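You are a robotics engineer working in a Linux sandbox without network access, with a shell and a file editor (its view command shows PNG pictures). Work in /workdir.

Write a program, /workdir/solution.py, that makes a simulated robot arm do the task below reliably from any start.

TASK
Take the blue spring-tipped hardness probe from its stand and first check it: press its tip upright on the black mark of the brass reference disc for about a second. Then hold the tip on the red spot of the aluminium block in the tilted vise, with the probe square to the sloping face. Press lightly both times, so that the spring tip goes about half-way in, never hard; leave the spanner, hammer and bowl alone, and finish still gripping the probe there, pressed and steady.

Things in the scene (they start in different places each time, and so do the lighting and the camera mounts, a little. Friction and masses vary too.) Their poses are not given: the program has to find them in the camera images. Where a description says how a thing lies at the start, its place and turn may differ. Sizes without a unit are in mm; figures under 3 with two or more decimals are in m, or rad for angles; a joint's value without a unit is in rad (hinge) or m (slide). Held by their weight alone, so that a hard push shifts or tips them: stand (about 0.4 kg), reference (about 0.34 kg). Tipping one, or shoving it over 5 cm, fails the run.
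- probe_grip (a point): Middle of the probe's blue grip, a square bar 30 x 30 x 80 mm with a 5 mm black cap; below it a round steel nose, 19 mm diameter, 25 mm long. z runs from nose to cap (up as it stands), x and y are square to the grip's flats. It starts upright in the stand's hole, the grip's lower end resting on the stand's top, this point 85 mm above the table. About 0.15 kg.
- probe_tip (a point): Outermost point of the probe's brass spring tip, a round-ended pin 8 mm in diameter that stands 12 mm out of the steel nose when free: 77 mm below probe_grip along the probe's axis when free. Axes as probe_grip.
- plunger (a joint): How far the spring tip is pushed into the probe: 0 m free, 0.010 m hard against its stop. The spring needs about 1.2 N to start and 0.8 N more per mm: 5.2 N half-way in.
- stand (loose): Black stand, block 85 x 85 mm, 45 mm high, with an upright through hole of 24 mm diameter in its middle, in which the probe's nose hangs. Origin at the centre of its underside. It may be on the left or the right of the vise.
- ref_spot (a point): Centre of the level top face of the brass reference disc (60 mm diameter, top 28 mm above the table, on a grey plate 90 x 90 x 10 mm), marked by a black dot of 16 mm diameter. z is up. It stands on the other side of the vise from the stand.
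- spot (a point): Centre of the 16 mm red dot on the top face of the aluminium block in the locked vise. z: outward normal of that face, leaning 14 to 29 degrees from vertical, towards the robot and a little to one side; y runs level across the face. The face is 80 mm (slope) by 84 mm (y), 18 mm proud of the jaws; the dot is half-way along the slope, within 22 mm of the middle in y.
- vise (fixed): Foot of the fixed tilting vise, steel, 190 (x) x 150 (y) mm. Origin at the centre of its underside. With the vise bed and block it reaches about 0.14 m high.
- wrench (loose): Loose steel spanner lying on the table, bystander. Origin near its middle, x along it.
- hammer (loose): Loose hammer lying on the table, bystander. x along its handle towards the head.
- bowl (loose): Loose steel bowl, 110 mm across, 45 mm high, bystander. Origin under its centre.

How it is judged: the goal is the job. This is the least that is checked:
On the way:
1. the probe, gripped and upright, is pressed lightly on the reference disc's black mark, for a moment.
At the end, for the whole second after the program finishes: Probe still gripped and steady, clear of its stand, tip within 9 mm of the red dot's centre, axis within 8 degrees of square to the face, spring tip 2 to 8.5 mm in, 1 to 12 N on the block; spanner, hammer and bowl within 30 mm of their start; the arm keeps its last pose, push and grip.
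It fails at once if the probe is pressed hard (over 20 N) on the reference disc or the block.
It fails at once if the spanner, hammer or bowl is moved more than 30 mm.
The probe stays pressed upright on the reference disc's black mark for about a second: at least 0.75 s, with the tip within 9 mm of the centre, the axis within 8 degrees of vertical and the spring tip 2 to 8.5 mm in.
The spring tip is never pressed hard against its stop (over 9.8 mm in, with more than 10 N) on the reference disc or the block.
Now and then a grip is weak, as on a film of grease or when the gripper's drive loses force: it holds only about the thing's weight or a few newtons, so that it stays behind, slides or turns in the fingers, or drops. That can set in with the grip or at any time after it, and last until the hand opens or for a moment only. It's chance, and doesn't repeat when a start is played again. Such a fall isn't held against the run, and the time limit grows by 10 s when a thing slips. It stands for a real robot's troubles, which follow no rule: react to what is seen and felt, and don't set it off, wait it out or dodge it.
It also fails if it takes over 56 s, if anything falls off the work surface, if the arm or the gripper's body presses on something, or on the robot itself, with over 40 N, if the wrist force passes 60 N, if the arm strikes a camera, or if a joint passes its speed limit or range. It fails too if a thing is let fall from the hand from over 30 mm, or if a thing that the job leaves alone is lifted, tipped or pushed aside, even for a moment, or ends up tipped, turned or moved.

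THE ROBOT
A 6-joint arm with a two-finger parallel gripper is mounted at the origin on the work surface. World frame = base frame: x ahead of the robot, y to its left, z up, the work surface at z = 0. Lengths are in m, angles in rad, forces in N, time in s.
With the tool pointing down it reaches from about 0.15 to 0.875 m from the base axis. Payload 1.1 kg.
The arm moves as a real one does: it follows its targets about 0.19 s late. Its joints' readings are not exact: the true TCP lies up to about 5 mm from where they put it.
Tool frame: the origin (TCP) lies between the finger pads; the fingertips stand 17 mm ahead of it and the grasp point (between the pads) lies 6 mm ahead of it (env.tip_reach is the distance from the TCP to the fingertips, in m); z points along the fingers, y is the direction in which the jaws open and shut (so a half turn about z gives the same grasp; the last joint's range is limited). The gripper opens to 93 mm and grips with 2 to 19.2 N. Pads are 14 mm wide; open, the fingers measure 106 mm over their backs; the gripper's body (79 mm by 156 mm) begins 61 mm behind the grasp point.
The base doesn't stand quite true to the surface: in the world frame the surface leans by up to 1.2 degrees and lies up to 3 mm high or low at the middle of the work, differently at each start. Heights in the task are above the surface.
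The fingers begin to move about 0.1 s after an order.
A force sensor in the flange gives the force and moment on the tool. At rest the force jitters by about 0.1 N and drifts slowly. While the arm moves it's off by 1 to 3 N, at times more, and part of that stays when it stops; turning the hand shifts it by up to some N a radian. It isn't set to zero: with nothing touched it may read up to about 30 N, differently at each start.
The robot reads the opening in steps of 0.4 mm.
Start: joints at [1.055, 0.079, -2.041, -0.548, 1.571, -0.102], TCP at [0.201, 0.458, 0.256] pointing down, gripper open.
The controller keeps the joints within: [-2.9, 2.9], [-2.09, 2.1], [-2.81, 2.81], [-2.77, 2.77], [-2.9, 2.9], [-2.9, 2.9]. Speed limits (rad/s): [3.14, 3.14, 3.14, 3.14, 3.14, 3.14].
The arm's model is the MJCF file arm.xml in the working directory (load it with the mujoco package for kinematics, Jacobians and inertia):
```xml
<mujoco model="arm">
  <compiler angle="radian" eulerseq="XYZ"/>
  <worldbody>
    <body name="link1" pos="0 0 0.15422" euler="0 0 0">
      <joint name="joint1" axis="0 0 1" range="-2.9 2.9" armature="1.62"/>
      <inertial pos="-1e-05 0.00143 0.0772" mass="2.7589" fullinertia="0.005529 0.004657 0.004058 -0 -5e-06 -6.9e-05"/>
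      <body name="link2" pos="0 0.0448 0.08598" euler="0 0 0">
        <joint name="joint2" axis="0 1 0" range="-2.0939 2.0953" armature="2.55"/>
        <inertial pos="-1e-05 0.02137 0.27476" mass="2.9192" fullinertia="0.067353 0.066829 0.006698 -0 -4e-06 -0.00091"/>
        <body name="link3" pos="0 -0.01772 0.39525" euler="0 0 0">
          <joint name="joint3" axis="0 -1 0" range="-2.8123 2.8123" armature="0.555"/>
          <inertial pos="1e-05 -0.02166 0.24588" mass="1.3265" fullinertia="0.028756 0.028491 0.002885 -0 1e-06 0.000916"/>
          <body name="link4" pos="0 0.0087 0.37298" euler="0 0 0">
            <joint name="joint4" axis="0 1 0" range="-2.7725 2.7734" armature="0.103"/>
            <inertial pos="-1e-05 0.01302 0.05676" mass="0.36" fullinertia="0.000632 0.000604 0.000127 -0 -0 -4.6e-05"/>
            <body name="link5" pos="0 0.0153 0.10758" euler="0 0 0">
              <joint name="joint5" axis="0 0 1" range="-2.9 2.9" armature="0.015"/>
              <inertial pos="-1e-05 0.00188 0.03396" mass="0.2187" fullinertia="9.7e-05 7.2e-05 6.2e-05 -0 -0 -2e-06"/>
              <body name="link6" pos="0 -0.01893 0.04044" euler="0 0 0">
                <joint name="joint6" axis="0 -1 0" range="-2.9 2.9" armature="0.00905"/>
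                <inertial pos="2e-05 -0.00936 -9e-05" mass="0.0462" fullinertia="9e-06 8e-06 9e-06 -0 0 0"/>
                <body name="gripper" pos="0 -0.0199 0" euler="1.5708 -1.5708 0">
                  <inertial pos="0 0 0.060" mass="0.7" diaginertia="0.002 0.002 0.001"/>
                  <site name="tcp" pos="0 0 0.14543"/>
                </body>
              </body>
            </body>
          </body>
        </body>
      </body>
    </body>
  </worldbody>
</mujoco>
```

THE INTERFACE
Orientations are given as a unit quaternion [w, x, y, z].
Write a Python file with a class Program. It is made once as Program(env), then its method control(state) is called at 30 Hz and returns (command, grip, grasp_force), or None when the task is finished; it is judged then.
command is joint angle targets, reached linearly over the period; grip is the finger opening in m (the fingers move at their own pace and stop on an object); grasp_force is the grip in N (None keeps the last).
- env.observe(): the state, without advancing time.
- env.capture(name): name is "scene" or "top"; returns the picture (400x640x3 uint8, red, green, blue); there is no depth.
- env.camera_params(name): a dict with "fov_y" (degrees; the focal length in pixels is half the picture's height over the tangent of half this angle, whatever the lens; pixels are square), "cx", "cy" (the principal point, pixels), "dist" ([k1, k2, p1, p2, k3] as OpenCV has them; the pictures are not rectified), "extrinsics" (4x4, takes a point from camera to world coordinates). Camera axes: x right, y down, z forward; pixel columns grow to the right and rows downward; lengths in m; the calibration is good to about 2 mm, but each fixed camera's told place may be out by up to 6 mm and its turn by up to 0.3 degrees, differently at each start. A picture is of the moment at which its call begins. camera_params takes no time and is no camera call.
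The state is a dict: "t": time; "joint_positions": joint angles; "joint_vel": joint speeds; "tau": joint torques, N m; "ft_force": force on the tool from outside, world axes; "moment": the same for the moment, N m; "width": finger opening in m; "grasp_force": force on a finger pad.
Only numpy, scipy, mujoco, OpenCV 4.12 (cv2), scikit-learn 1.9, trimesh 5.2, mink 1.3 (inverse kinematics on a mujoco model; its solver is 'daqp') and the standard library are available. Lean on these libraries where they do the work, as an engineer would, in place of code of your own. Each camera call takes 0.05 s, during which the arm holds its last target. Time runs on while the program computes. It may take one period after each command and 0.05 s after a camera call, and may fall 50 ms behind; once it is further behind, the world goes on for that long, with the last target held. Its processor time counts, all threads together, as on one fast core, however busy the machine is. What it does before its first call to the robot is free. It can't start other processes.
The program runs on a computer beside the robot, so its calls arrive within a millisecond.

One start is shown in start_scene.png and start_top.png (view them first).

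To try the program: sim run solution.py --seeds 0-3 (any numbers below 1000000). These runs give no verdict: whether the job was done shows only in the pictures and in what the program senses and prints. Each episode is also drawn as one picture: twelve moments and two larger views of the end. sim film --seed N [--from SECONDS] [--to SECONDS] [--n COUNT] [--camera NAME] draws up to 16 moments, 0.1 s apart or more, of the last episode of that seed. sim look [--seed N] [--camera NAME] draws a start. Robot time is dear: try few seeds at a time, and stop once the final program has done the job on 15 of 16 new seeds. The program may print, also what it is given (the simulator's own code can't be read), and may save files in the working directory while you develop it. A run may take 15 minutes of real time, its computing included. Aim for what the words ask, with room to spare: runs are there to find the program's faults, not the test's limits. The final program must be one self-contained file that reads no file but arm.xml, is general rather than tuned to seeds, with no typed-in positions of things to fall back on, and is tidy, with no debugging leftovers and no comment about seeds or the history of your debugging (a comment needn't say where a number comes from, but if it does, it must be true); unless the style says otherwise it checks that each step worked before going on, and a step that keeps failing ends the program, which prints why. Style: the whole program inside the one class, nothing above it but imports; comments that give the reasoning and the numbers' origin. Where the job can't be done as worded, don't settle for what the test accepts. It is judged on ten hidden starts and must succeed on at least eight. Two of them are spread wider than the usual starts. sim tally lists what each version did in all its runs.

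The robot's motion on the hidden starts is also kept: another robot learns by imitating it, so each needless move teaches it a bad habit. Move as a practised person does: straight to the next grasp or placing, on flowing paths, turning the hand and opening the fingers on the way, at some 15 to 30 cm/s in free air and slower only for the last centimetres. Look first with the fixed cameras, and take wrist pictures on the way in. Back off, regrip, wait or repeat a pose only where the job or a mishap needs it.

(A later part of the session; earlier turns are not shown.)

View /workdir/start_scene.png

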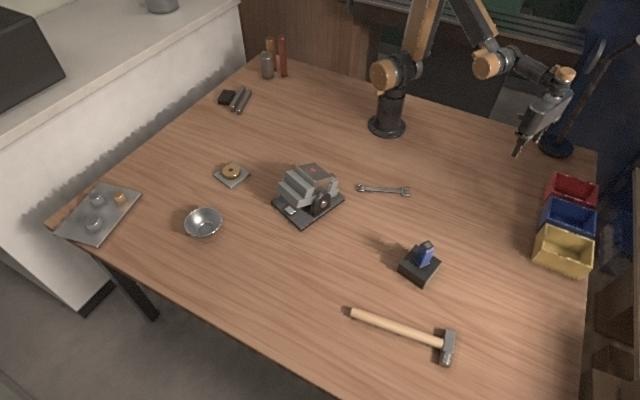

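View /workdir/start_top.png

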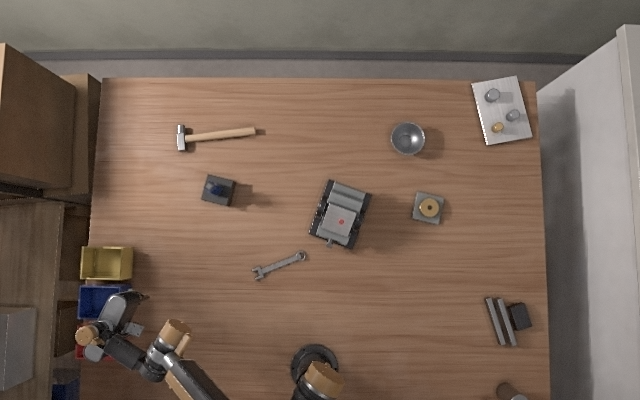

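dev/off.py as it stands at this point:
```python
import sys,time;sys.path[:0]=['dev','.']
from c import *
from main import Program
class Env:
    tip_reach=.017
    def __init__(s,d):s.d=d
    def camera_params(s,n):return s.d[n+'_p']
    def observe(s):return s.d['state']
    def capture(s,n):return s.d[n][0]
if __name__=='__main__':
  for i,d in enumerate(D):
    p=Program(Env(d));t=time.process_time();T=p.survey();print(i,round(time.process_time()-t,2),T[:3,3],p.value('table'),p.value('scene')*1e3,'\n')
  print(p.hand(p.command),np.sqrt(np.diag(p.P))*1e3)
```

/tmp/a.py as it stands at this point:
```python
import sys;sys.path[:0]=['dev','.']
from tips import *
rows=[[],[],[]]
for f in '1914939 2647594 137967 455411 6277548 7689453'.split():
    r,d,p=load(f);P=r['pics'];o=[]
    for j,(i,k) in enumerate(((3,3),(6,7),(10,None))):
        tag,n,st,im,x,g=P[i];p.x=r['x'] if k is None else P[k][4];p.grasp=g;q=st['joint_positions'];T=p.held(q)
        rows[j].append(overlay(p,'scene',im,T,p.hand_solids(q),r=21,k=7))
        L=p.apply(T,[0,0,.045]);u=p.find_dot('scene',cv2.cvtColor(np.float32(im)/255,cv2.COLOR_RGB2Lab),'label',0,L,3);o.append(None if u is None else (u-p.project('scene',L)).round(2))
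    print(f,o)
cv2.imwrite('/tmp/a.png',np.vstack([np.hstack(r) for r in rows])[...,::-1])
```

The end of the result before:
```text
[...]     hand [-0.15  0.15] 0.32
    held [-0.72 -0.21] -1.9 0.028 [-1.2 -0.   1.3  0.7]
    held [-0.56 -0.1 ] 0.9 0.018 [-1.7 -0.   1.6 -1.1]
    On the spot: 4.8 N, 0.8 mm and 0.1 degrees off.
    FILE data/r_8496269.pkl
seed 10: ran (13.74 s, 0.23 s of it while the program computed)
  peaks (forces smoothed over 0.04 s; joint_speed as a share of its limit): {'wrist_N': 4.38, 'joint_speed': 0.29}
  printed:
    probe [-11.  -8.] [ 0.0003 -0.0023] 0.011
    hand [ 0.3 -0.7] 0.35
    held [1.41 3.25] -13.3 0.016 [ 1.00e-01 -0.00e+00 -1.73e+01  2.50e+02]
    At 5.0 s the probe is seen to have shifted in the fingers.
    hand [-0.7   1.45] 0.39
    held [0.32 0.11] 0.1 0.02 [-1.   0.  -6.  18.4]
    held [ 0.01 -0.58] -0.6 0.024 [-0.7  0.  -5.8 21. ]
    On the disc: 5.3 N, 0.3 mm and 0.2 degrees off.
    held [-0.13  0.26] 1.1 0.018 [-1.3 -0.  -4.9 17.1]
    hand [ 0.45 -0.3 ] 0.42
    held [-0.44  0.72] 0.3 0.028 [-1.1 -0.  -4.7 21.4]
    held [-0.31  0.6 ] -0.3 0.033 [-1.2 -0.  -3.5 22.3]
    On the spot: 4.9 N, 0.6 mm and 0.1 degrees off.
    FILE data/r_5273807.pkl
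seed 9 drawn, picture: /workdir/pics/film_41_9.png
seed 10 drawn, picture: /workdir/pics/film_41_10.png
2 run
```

```bash
cd /workdir; sed -i 's/b about +18/b about +16/' dev/main.py; grep -v '#DBG' dev/main.py > solution.py; sim run solution.py --seeds 200-207 | tee /tmp/f1.log | grep -v printed
cat > dev/ends.py <<'E'
import sys,cv2,numpy as np
T=[]
for f in sys.argv[1:]:
    im=cv2.imread(f)[675:,600:];b=cv2.cvtColor(im,cv2.COLOR_BGR2Lab)[...,2]<119;b[:,440:]=0;b[:90]=0
    n,l,st,c=cv2.connectedComponentsWithStats(np.uint8(b));u,v=c[1+st[1:,4].argmax()].astype(int)
    o=cv2.resize(im[v-25:v+50,u-42:u+33],None,fx=6,fy=6,interpolation=cv2.INTER_CUBIC);o=np.uint8(255*(o/255.)**.75);cv2.putText(o,f[-7:-4],(5,25),0,.8,(0,255,255),2);T.append(o)
T+=[T[0]*0]*(-len(T)%4)
cv2.imwrite('/tmp/a.png',np.vstack([np.hstack(T[i:i+4]) for i in range(0,len(T),4)]))
E
python dev/ends.py $(grep -o '/workdir/pics/.*png' /tmp/f1.log)
```

View /tmp/a.png

```text
seed 200: ran (15.26 s, 0.28 s of it while the program computed)
  peaks (forces smoothed over 0.04 s; joint_speed as a share of its limit): {'wrist_N': 4.01, 'joint_speed': 0.3}
    On the disc: 5.0 N, 0.5 mm and 0.1 degrees off.
    On the spot: 5.0 N, 0.4 mm and 0.1 degrees off.
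seed 201: ran (14.68 s, 0.3 s of it while the program computed)
  peaks (forces smoothed over 0.04 s; joint_speed as a share of its limit): {'wrist_N': 3.55, 'joint_speed': 0.33}
    On the disc: 4.7 N, 0.3 mm and 0.1 degrees off.
    On the spot: 4.8 N, 0.5 mm and 0.1 degrees off.
seed 202: ran (15.16 s, 0.28 s of it while the program computed)
  peaks (forces smoothed over 0.04 s; joint_speed as a share of its limit): {'wrist_N': 3.35, 'joint_speed': 0.33}
    On the disc: 5.0 N, 0.3 mm and 0.1 degrees off.
    On the spot: 4.8 N, 0.5 mm and 0.1 degrees off.
seed 203: ran (16.97 s, 0.26 s of it while the program computed)
  peaks (forces smoothed over 0.04 s; joint_speed as a share of its limit): {'wrist_N': 3.69, 'joint_speed': 0.27}
    On the disc: 5.1 N, 0.6 mm and 0.1 degrees off.
    On the spot: 4.9 N, 0.6 mm and 0.1 degrees off.
seed 204: ran (14.37 s, 0.22 s of it while the program computed)
  peaks (forces smoothed over 0.04 s; joint_speed as a share of its limit): {'wrist_N': 3.58, 'joint_speed': 0.27}
    On the disc: 5.0 N, 0.2 mm and 0.0 degrees off.
    On the spot: 4.8 N, 0.5 mm and 0.1 degrees off.
seed 205: ran (14.92 s, 0.24 s of it while the program computed)
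  peaks (forces smoothed over 0.04 s; joint_speed as a share of its limit): {'wrist_N': 3.88, 'joint_speed': 0.3}
    On the disc: 5.1 N, 0.2 mm and 0.1 degrees off.
    On the spot: 4.9 N, 0.7 mm and 0.1 degrees off.
seed 206: ran (14.22 s, 0.17 s of it while the program computed)
  peaks (forces smoothed over 0.04 s; joint_speed as a share of its limit): {'wrist_N': 3.6, 'joint_speed': 0.31}
    On the disc: 5.0 N, 0.3 mm and 0.1 degrees off.
    On the spot: 4.8 N, 0.5 mm and 0.1 degrees off.
seed 207: ran (18.04 s, 0.23 s of it while the program computed)
  peaks (forces smoothed over 0.04 s; joint_speed as a share of its limit): {'wrist_N': 5.54, 'joint_speed': 0.33}
    On the disc: 5.2 N, 0.3 mm and 0.3 degrees off.
    On the spot: 4.9 N, 0.5 mm and 0.1 degrees off.
seed 200 drawn, picture: /workdir/pics/film_49_200.png
seed 201 drawn, picture: /workdir/pics/film_49_201.png
seed 202 drawn, picture: /workdir/pics/film_49_202.png
seed 203 drawn, picture: /workdir/pics/film_49_203.png
seed 204 drawn, picture: /workdir/pics/film_49_204.png
seed 205 drawn, picture: /workdir/pics/film_49_205.png
seed 206 drawn, picture: /workdir/pics/film_49_206.png
seed 207 drawn, picture: /workdir/pics/film_49_207.png
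8 run
```

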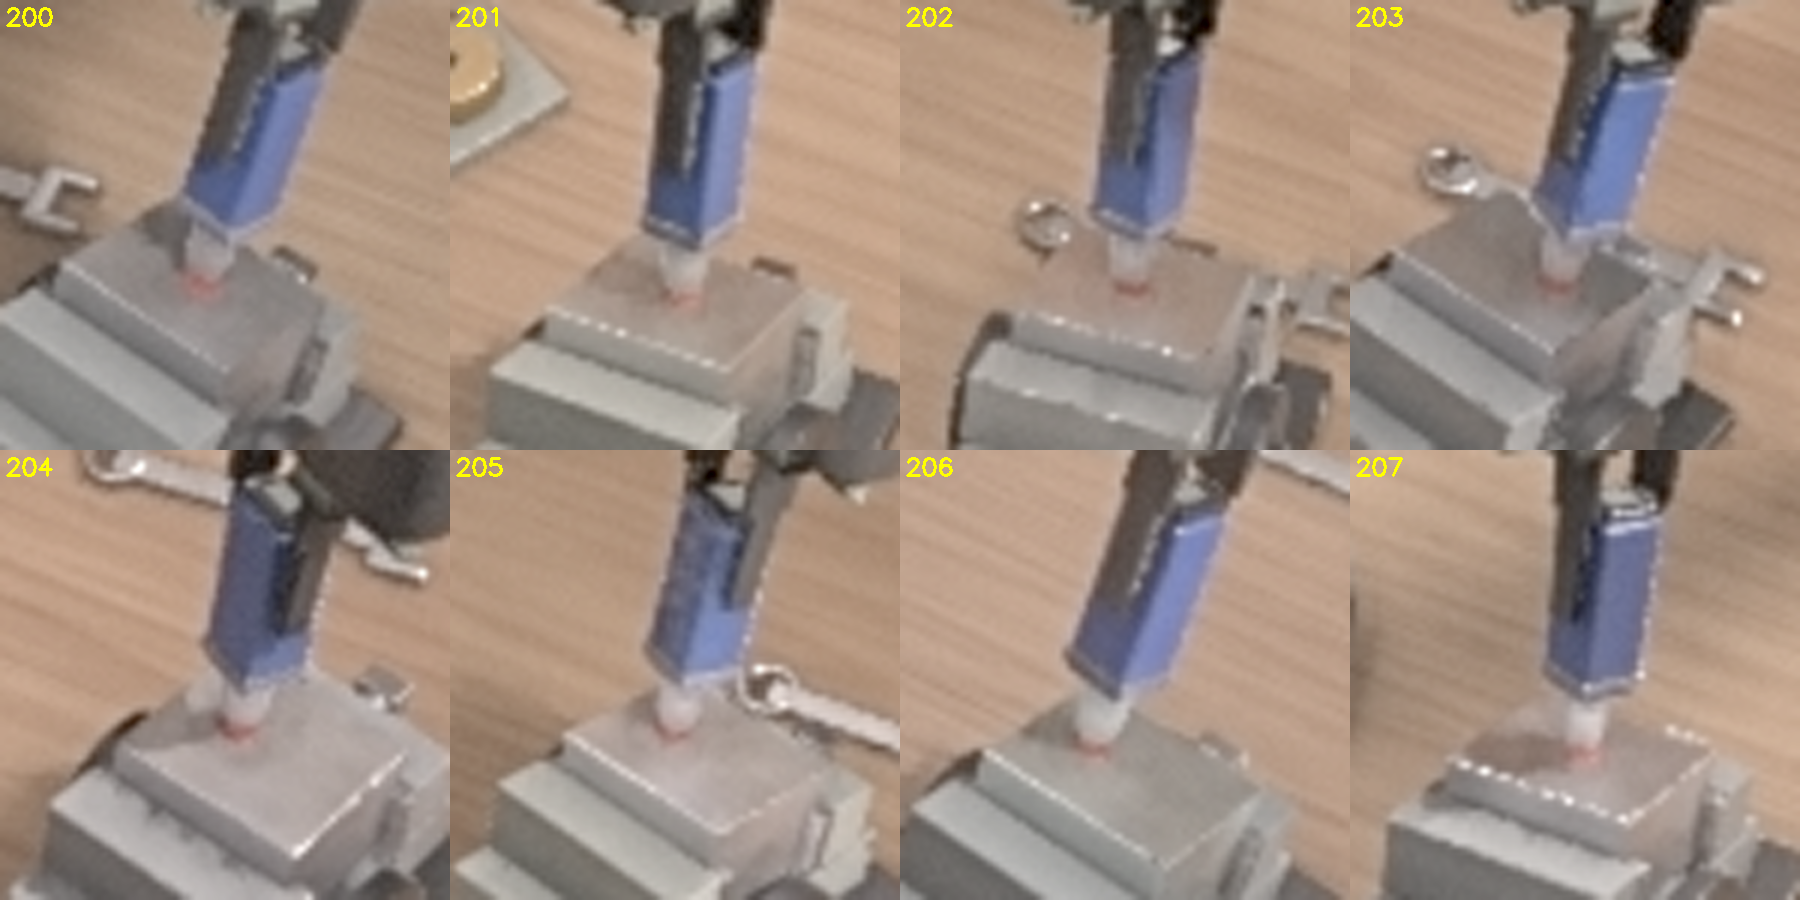

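View /workdir/pics/film_49_207.png

```bash
cd /workdir; sim run solution.py --seeds 208-215 | tee /tmp/f2.log | grep -v printed; python dev/ends.py $(grep -o '/workdir/pics/.*png' /tmp/f2.log)
```

View /tmp/a.png

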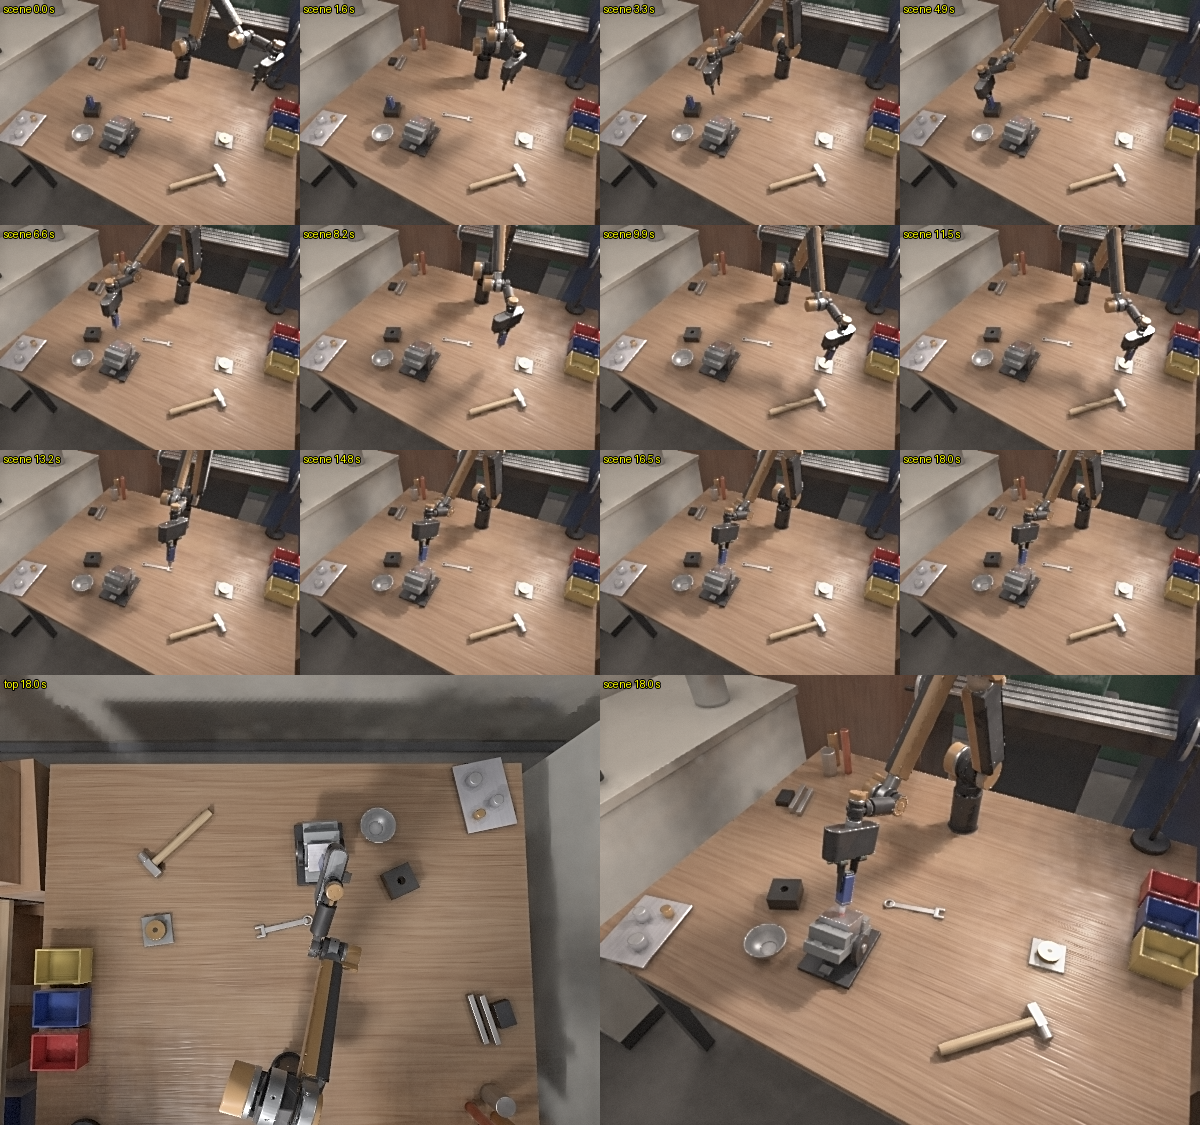

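```text
seed 208: ran (16.24 s, 0.19 s of it while the program computed)
  peaks (forces smoothed over 0.04 s; joint_speed as a share of its limit): {'wrist_N': 3.74, 'joint_speed': 0.27}
    On the disc: 5.0 N, 0.4 mm and 0.1 degrees off.
    On the spot: 4.9 N, 0.6 mm and 0.1 degrees off.
seed 209: ran (19.29 s, 0.23 s of it while the program computed)
  peaks (forces smoothed over 0.04 s; joint_speed as a share of its limit): {'wrist_N': 6.86, 'joint_speed': 0.33}
    At 3.6 s the fingers did not close on the grip's flats.
    On the disc: 4.8 N, 0.4 mm and 0.1 degrees off.
    On the spot: 4.8 N, 0.8 mm and 0.1 degrees off.
seed 210: ran (15.92 s, 0.2 s of it while the program computed)
  peaks (forces smoothed over 0.04 s; joint_speed as a share of its limit): {'wrist_N': 4.28, 'joint_speed': 0.25}
    On the disc: 4.8 N, 0.2 mm and 0.1 degrees off.
    On the spot: 4.8 N, 0.7 mm and 0.1 degrees off.
seed 211: ran (15.88 s, 0.23 s of it while the program computed)
  peaks (forces smoothed over 0.04 s; joint_speed as a share of its limit): {'wrist_N': 4.16, 'joint_speed': 0.29}
    On the disc: 5.3 N, 0.3 mm and 0.1 degrees off.
    On the spot: 4.9 N, 0.7 mm and 0.1 degrees off.
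seed 212: ran (15.83 s, 0.22 s of it while the program computed)
  peaks (forces smoothed over 0.04 s; joint_speed as a share of its limit): {'wrist_N': 3.95, 'joint_speed': 0.26}
    On the disc: 5.2 N, 0.6 mm and 0.0 degrees off.
    On the spot: 4.8 N, 0.9 mm and 0.1 degrees off.
seed 213: ran (14.55 s, 0.2 s of it while the program computed)
  peaks (forces smoothed over 0.04 s; joint_speed as a share of its limit): {'wrist_N': 3.96, 'joint_speed': 0.24}
    On the disc: 5.2 N, 0.3 mm and 0.1 degrees off.
    On the spot: 5.0 N, 0.3 mm and 0.1 degrees off.
seed 214: ran (14.43 s, 0.22 s of it while the program computed)
  peaks (forces smoothed over 0.04 s; joint_speed as a share of its limit): {'wrist_N': 3.64, 'joint_speed': 0.33}
    On the disc: 4.9 N, 0.3 mm and 0.1 degrees off.
    On the spot: 4.9 N, 0.4 mm and 0.1 degrees off.
seed 215: ran (14.1 s, 0.22 s of it while the program computed)
  peaks (forces smoothed over 0.04 s; joint_speed as a share of its limit): {'wrist_N': 3.56, 'joint_speed': 0.23}
    On the disc: 5.0 N, 0.2 mm and 0.0 degrees off.
    On the spot: 5.2 N, 0.6 mm and 0.1 degrees off.
seed 208 drawn, picture: /workdir/pics/film_57_208.png
seed 209 drawn, picture: /workdir/pics/film_57_209.png
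seed 210 drawn, picture: /workdir/pics/film_57_210.png
seed 211 drawn, picture: /workdir/pics/film_57_211.png
seed 212 drawn, picture: /workdir/pics/film_57_212.png
seed 213 drawn, picture: /workdir/pics/film_57_213.png
seed 214 drawn, picture: /workdir/pics/film_57_214.png
seed 215 drawn, picture: /workdir/pics/film_57_215.png
8 run
```

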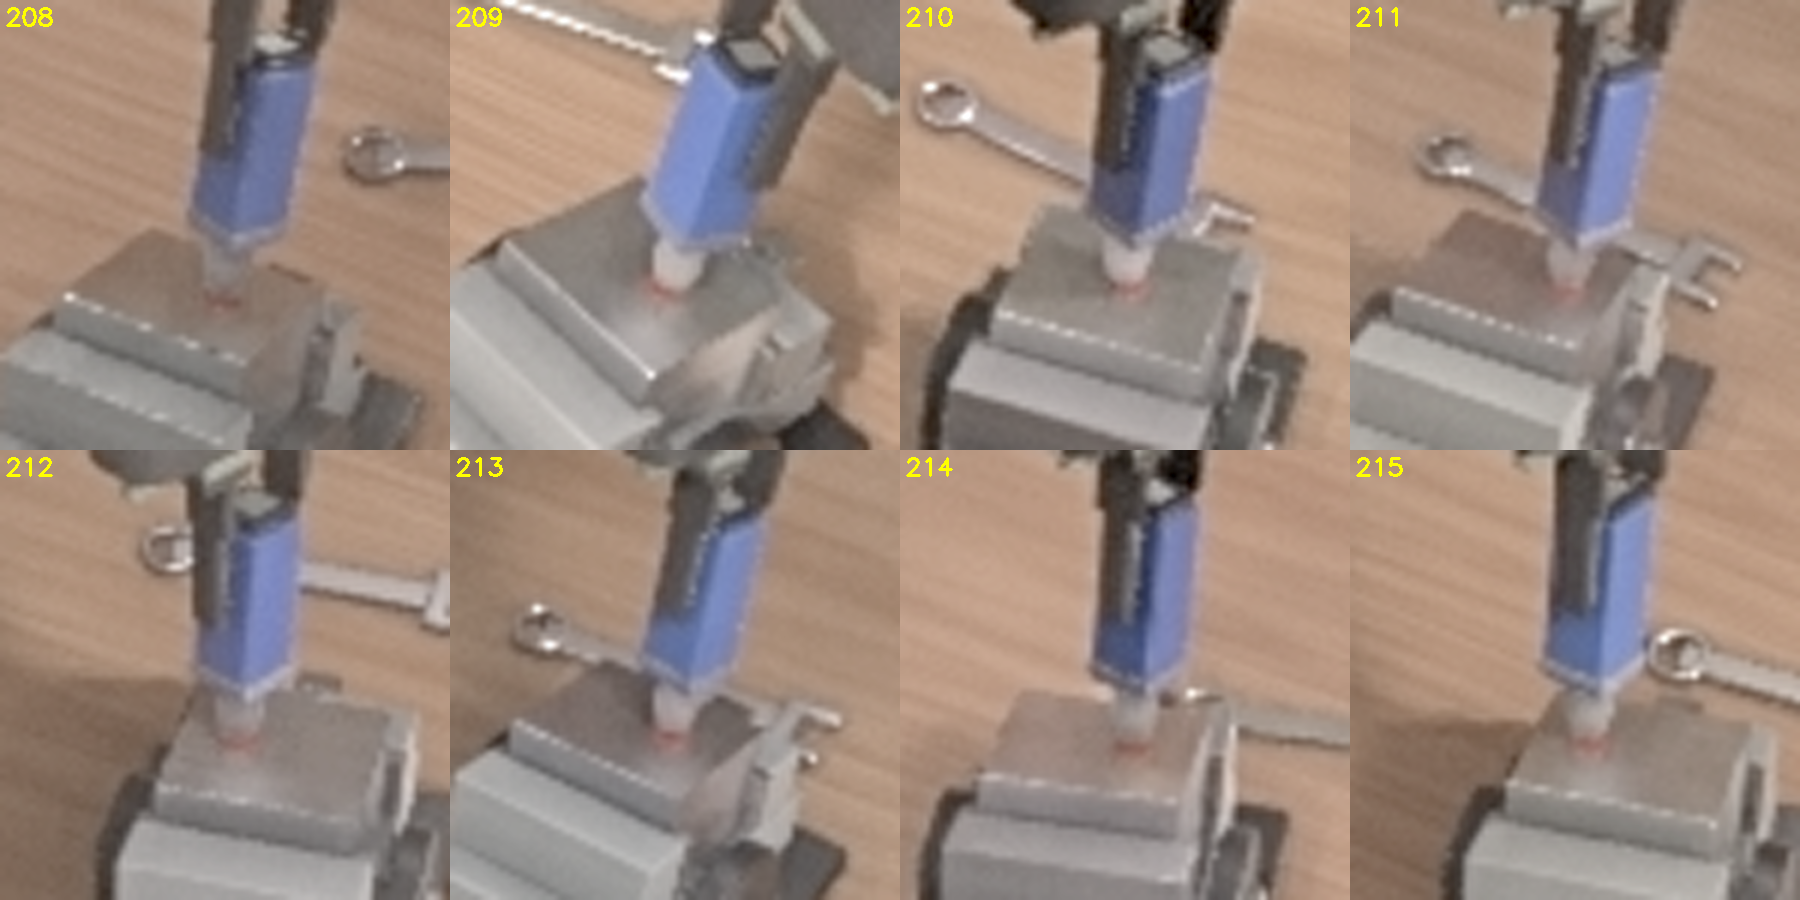

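```bash
cd /workdir; f=$(sim film --seed 209 --from 1.8 --to 6.3 --n 6 | cut -d' ' -f2); cp $f /tmp/b.png; mkdir -p /tmp/L; for s in 209 $(seq 300 359); do f=$(sim look --seed $s --camera top | cut -d' ' -f2); mv $f /tmp/L/t$s.png; done; f=$(sim look --seed 209 | cut -d' ' -f2); mv $f /tmp/s209.png
cat > dev/looks.py <<'E'
import sys;sys.path[:0]=['dev','.']
from off import *
p=Program(Env(D[1]));T=[]
for f in sorted(glob.glob('/tmp/L/t*.png')):
    im=cv2.imread(f);lab=cv2.cvtColor(np.float32(im)/255,cv2.COLOR_BGR2Lab)
    for k,h in(('spot',.123),('disc',.028)):
        u=p.find_dot('top',lab,k,h)
        if u is None:print(f,k,'none');T.append(np.zeros((96,96,3),np.uint8))
        else:T.append(crop(im,u,24,2))
T+=[T[0]*0]*(-len(T)%16)
cv2.imwrite('/tmp/a.png',np.vstack([np.hstack(T[i:i+16]) for i in range(0,len(T),16)]))
cv2.imwrite('/tmp/c.png',cv2.resize(np.hstack([cv2.imread('/tmp/s209.png')[150:330,260:520],cv2.imread('/tmp/L/t209.png')[100:280,130:390]]),None,fx=3.5,fy=3.5,interpolation=cv2.INTER_CUBIC))
E
python dev/looks.py
```

View /tmp/a.png

View /tmp/b.png

View /tmp/c.png

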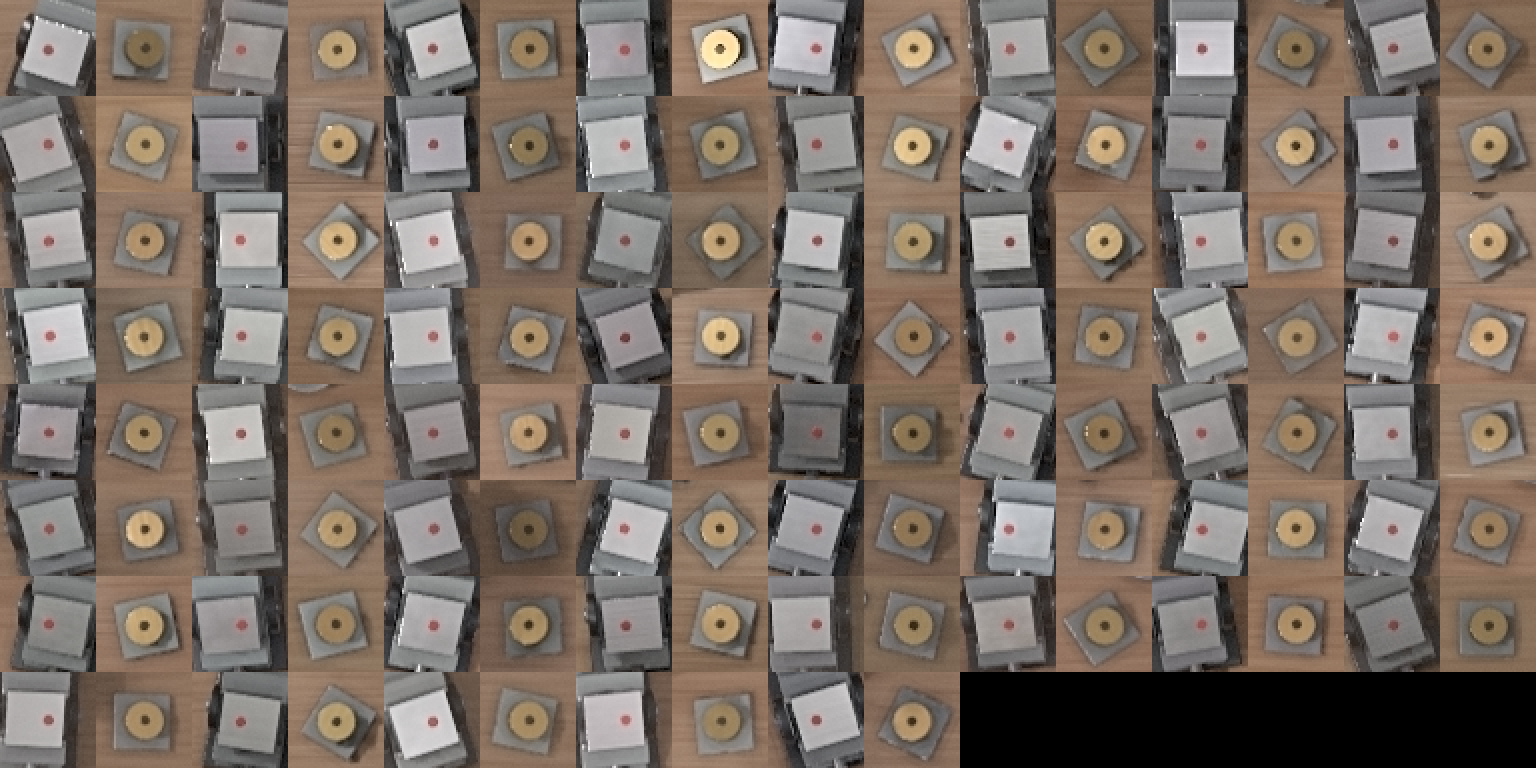

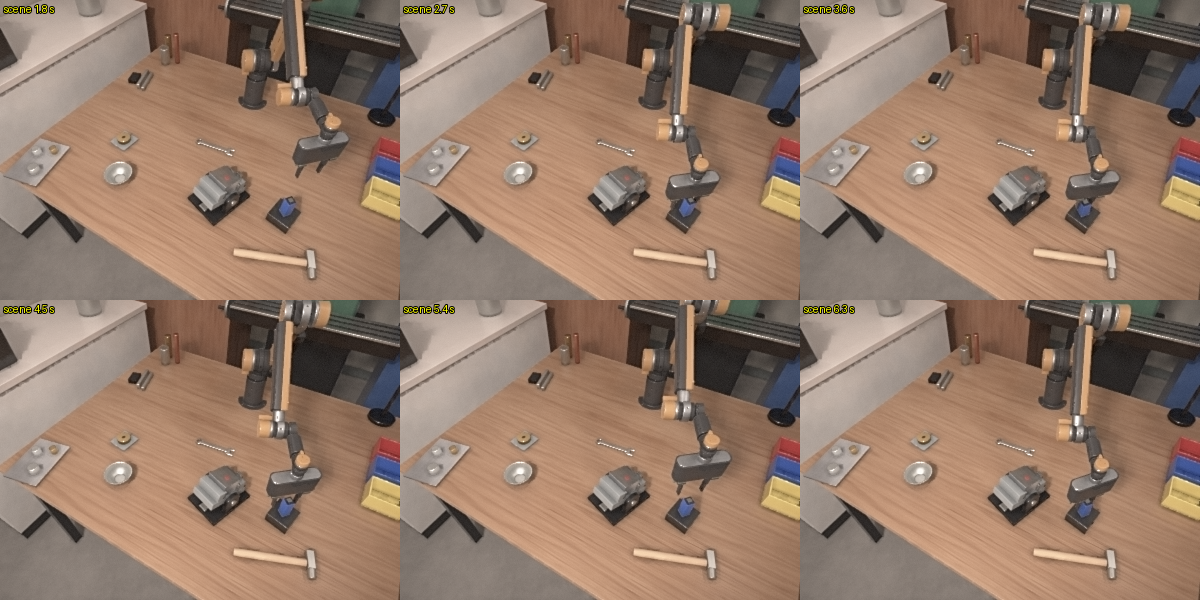

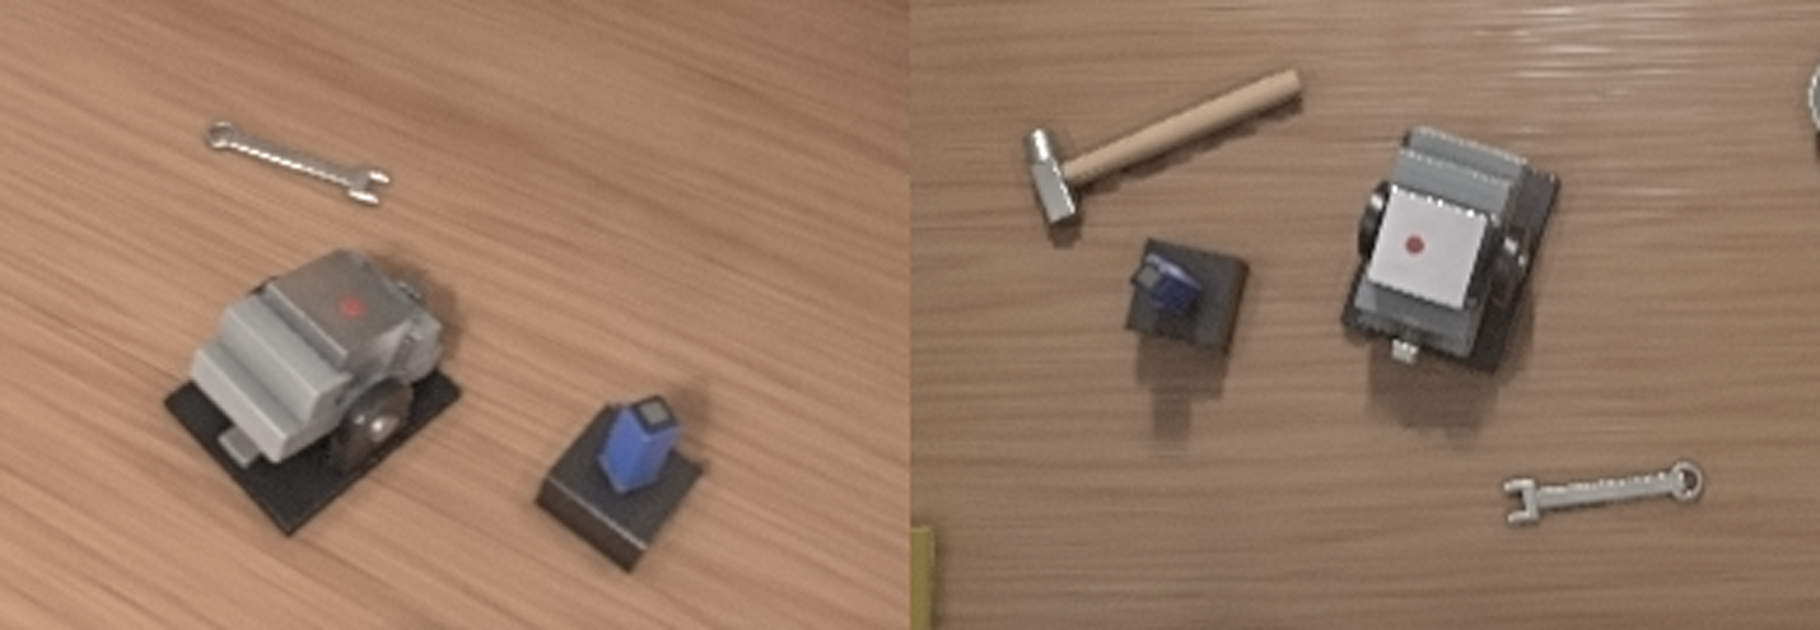

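```bash
cd /workdir; grep -nE "DBG|seed|pickle|open\(|self\.dev" solution.py; grep -nE "^[a-zA-Z#]" solution.py; grep -c "print(" solution.py; sim tally
```

```text
1:import itertools
3:import cv2
4:import mink
5:import mujoco
6:import numpy as np
7:from scipy.optimize import least_squares
10:class Program:
5
version 1, dev/grab.py: 12 runs, on seeds 0-11; peak wrist force 0 N, highest fall 0 mm, largest shift of a thing to be left alone 0 mm
version 2, dev/logged.py: 3 runs, on seeds 0-2; peak wrist force 4 N, highest fall 0 mm, largest shift of a thing to be left alone 0 mm
version 3, dev/logged.py: 4 runs, on seeds 6-9; peak wrist force 4 N, highest fall 0 mm, largest shift of a thing to be left alone 0 mm
version 4, dev/faulty.py: 4 runs, on seeds 0-3; peak wrist force 2 N, highest fall 0 mm, largest shift of a thing to be left alone 0 mm
version 5, dev/faulty.py: 4 runs, on seeds 0-3; peak wrist force 47 N, highest fall 72 mm, largest shift of a thing to be left alone 0 mm
version 6, dev/faulty.py: 4 runs, on seeds 3-6; peak wrist force 4 N, highest fall 130 mm, largest shift of a thing to be left alone 0 mm
version 7, dev/faulty.py: 2 runs, on seeds 10-11; peak wrist force 12 N, highest fall 1 mm, largest shift of a thing to be left alone 0 mm
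version 8, dev/logged.py: 6 runs, on seeds 100-105; peak wrist force 5 N, highest fall 0 mm, largest shift of a thing to be left alone 0 mm
version 9, dev/faulty.py: 2 runs, on seeds 9-10; peak wrist force 4 N, highest fall 0 mm, largest shift of a thing to be left alone 0 mm
version 10, solution.py as it stands: 16 runs, on seeds 200-215; peak wrist force 7 N, highest fall 0 mm, largest shift of a thing to be left alone 0 mm
```

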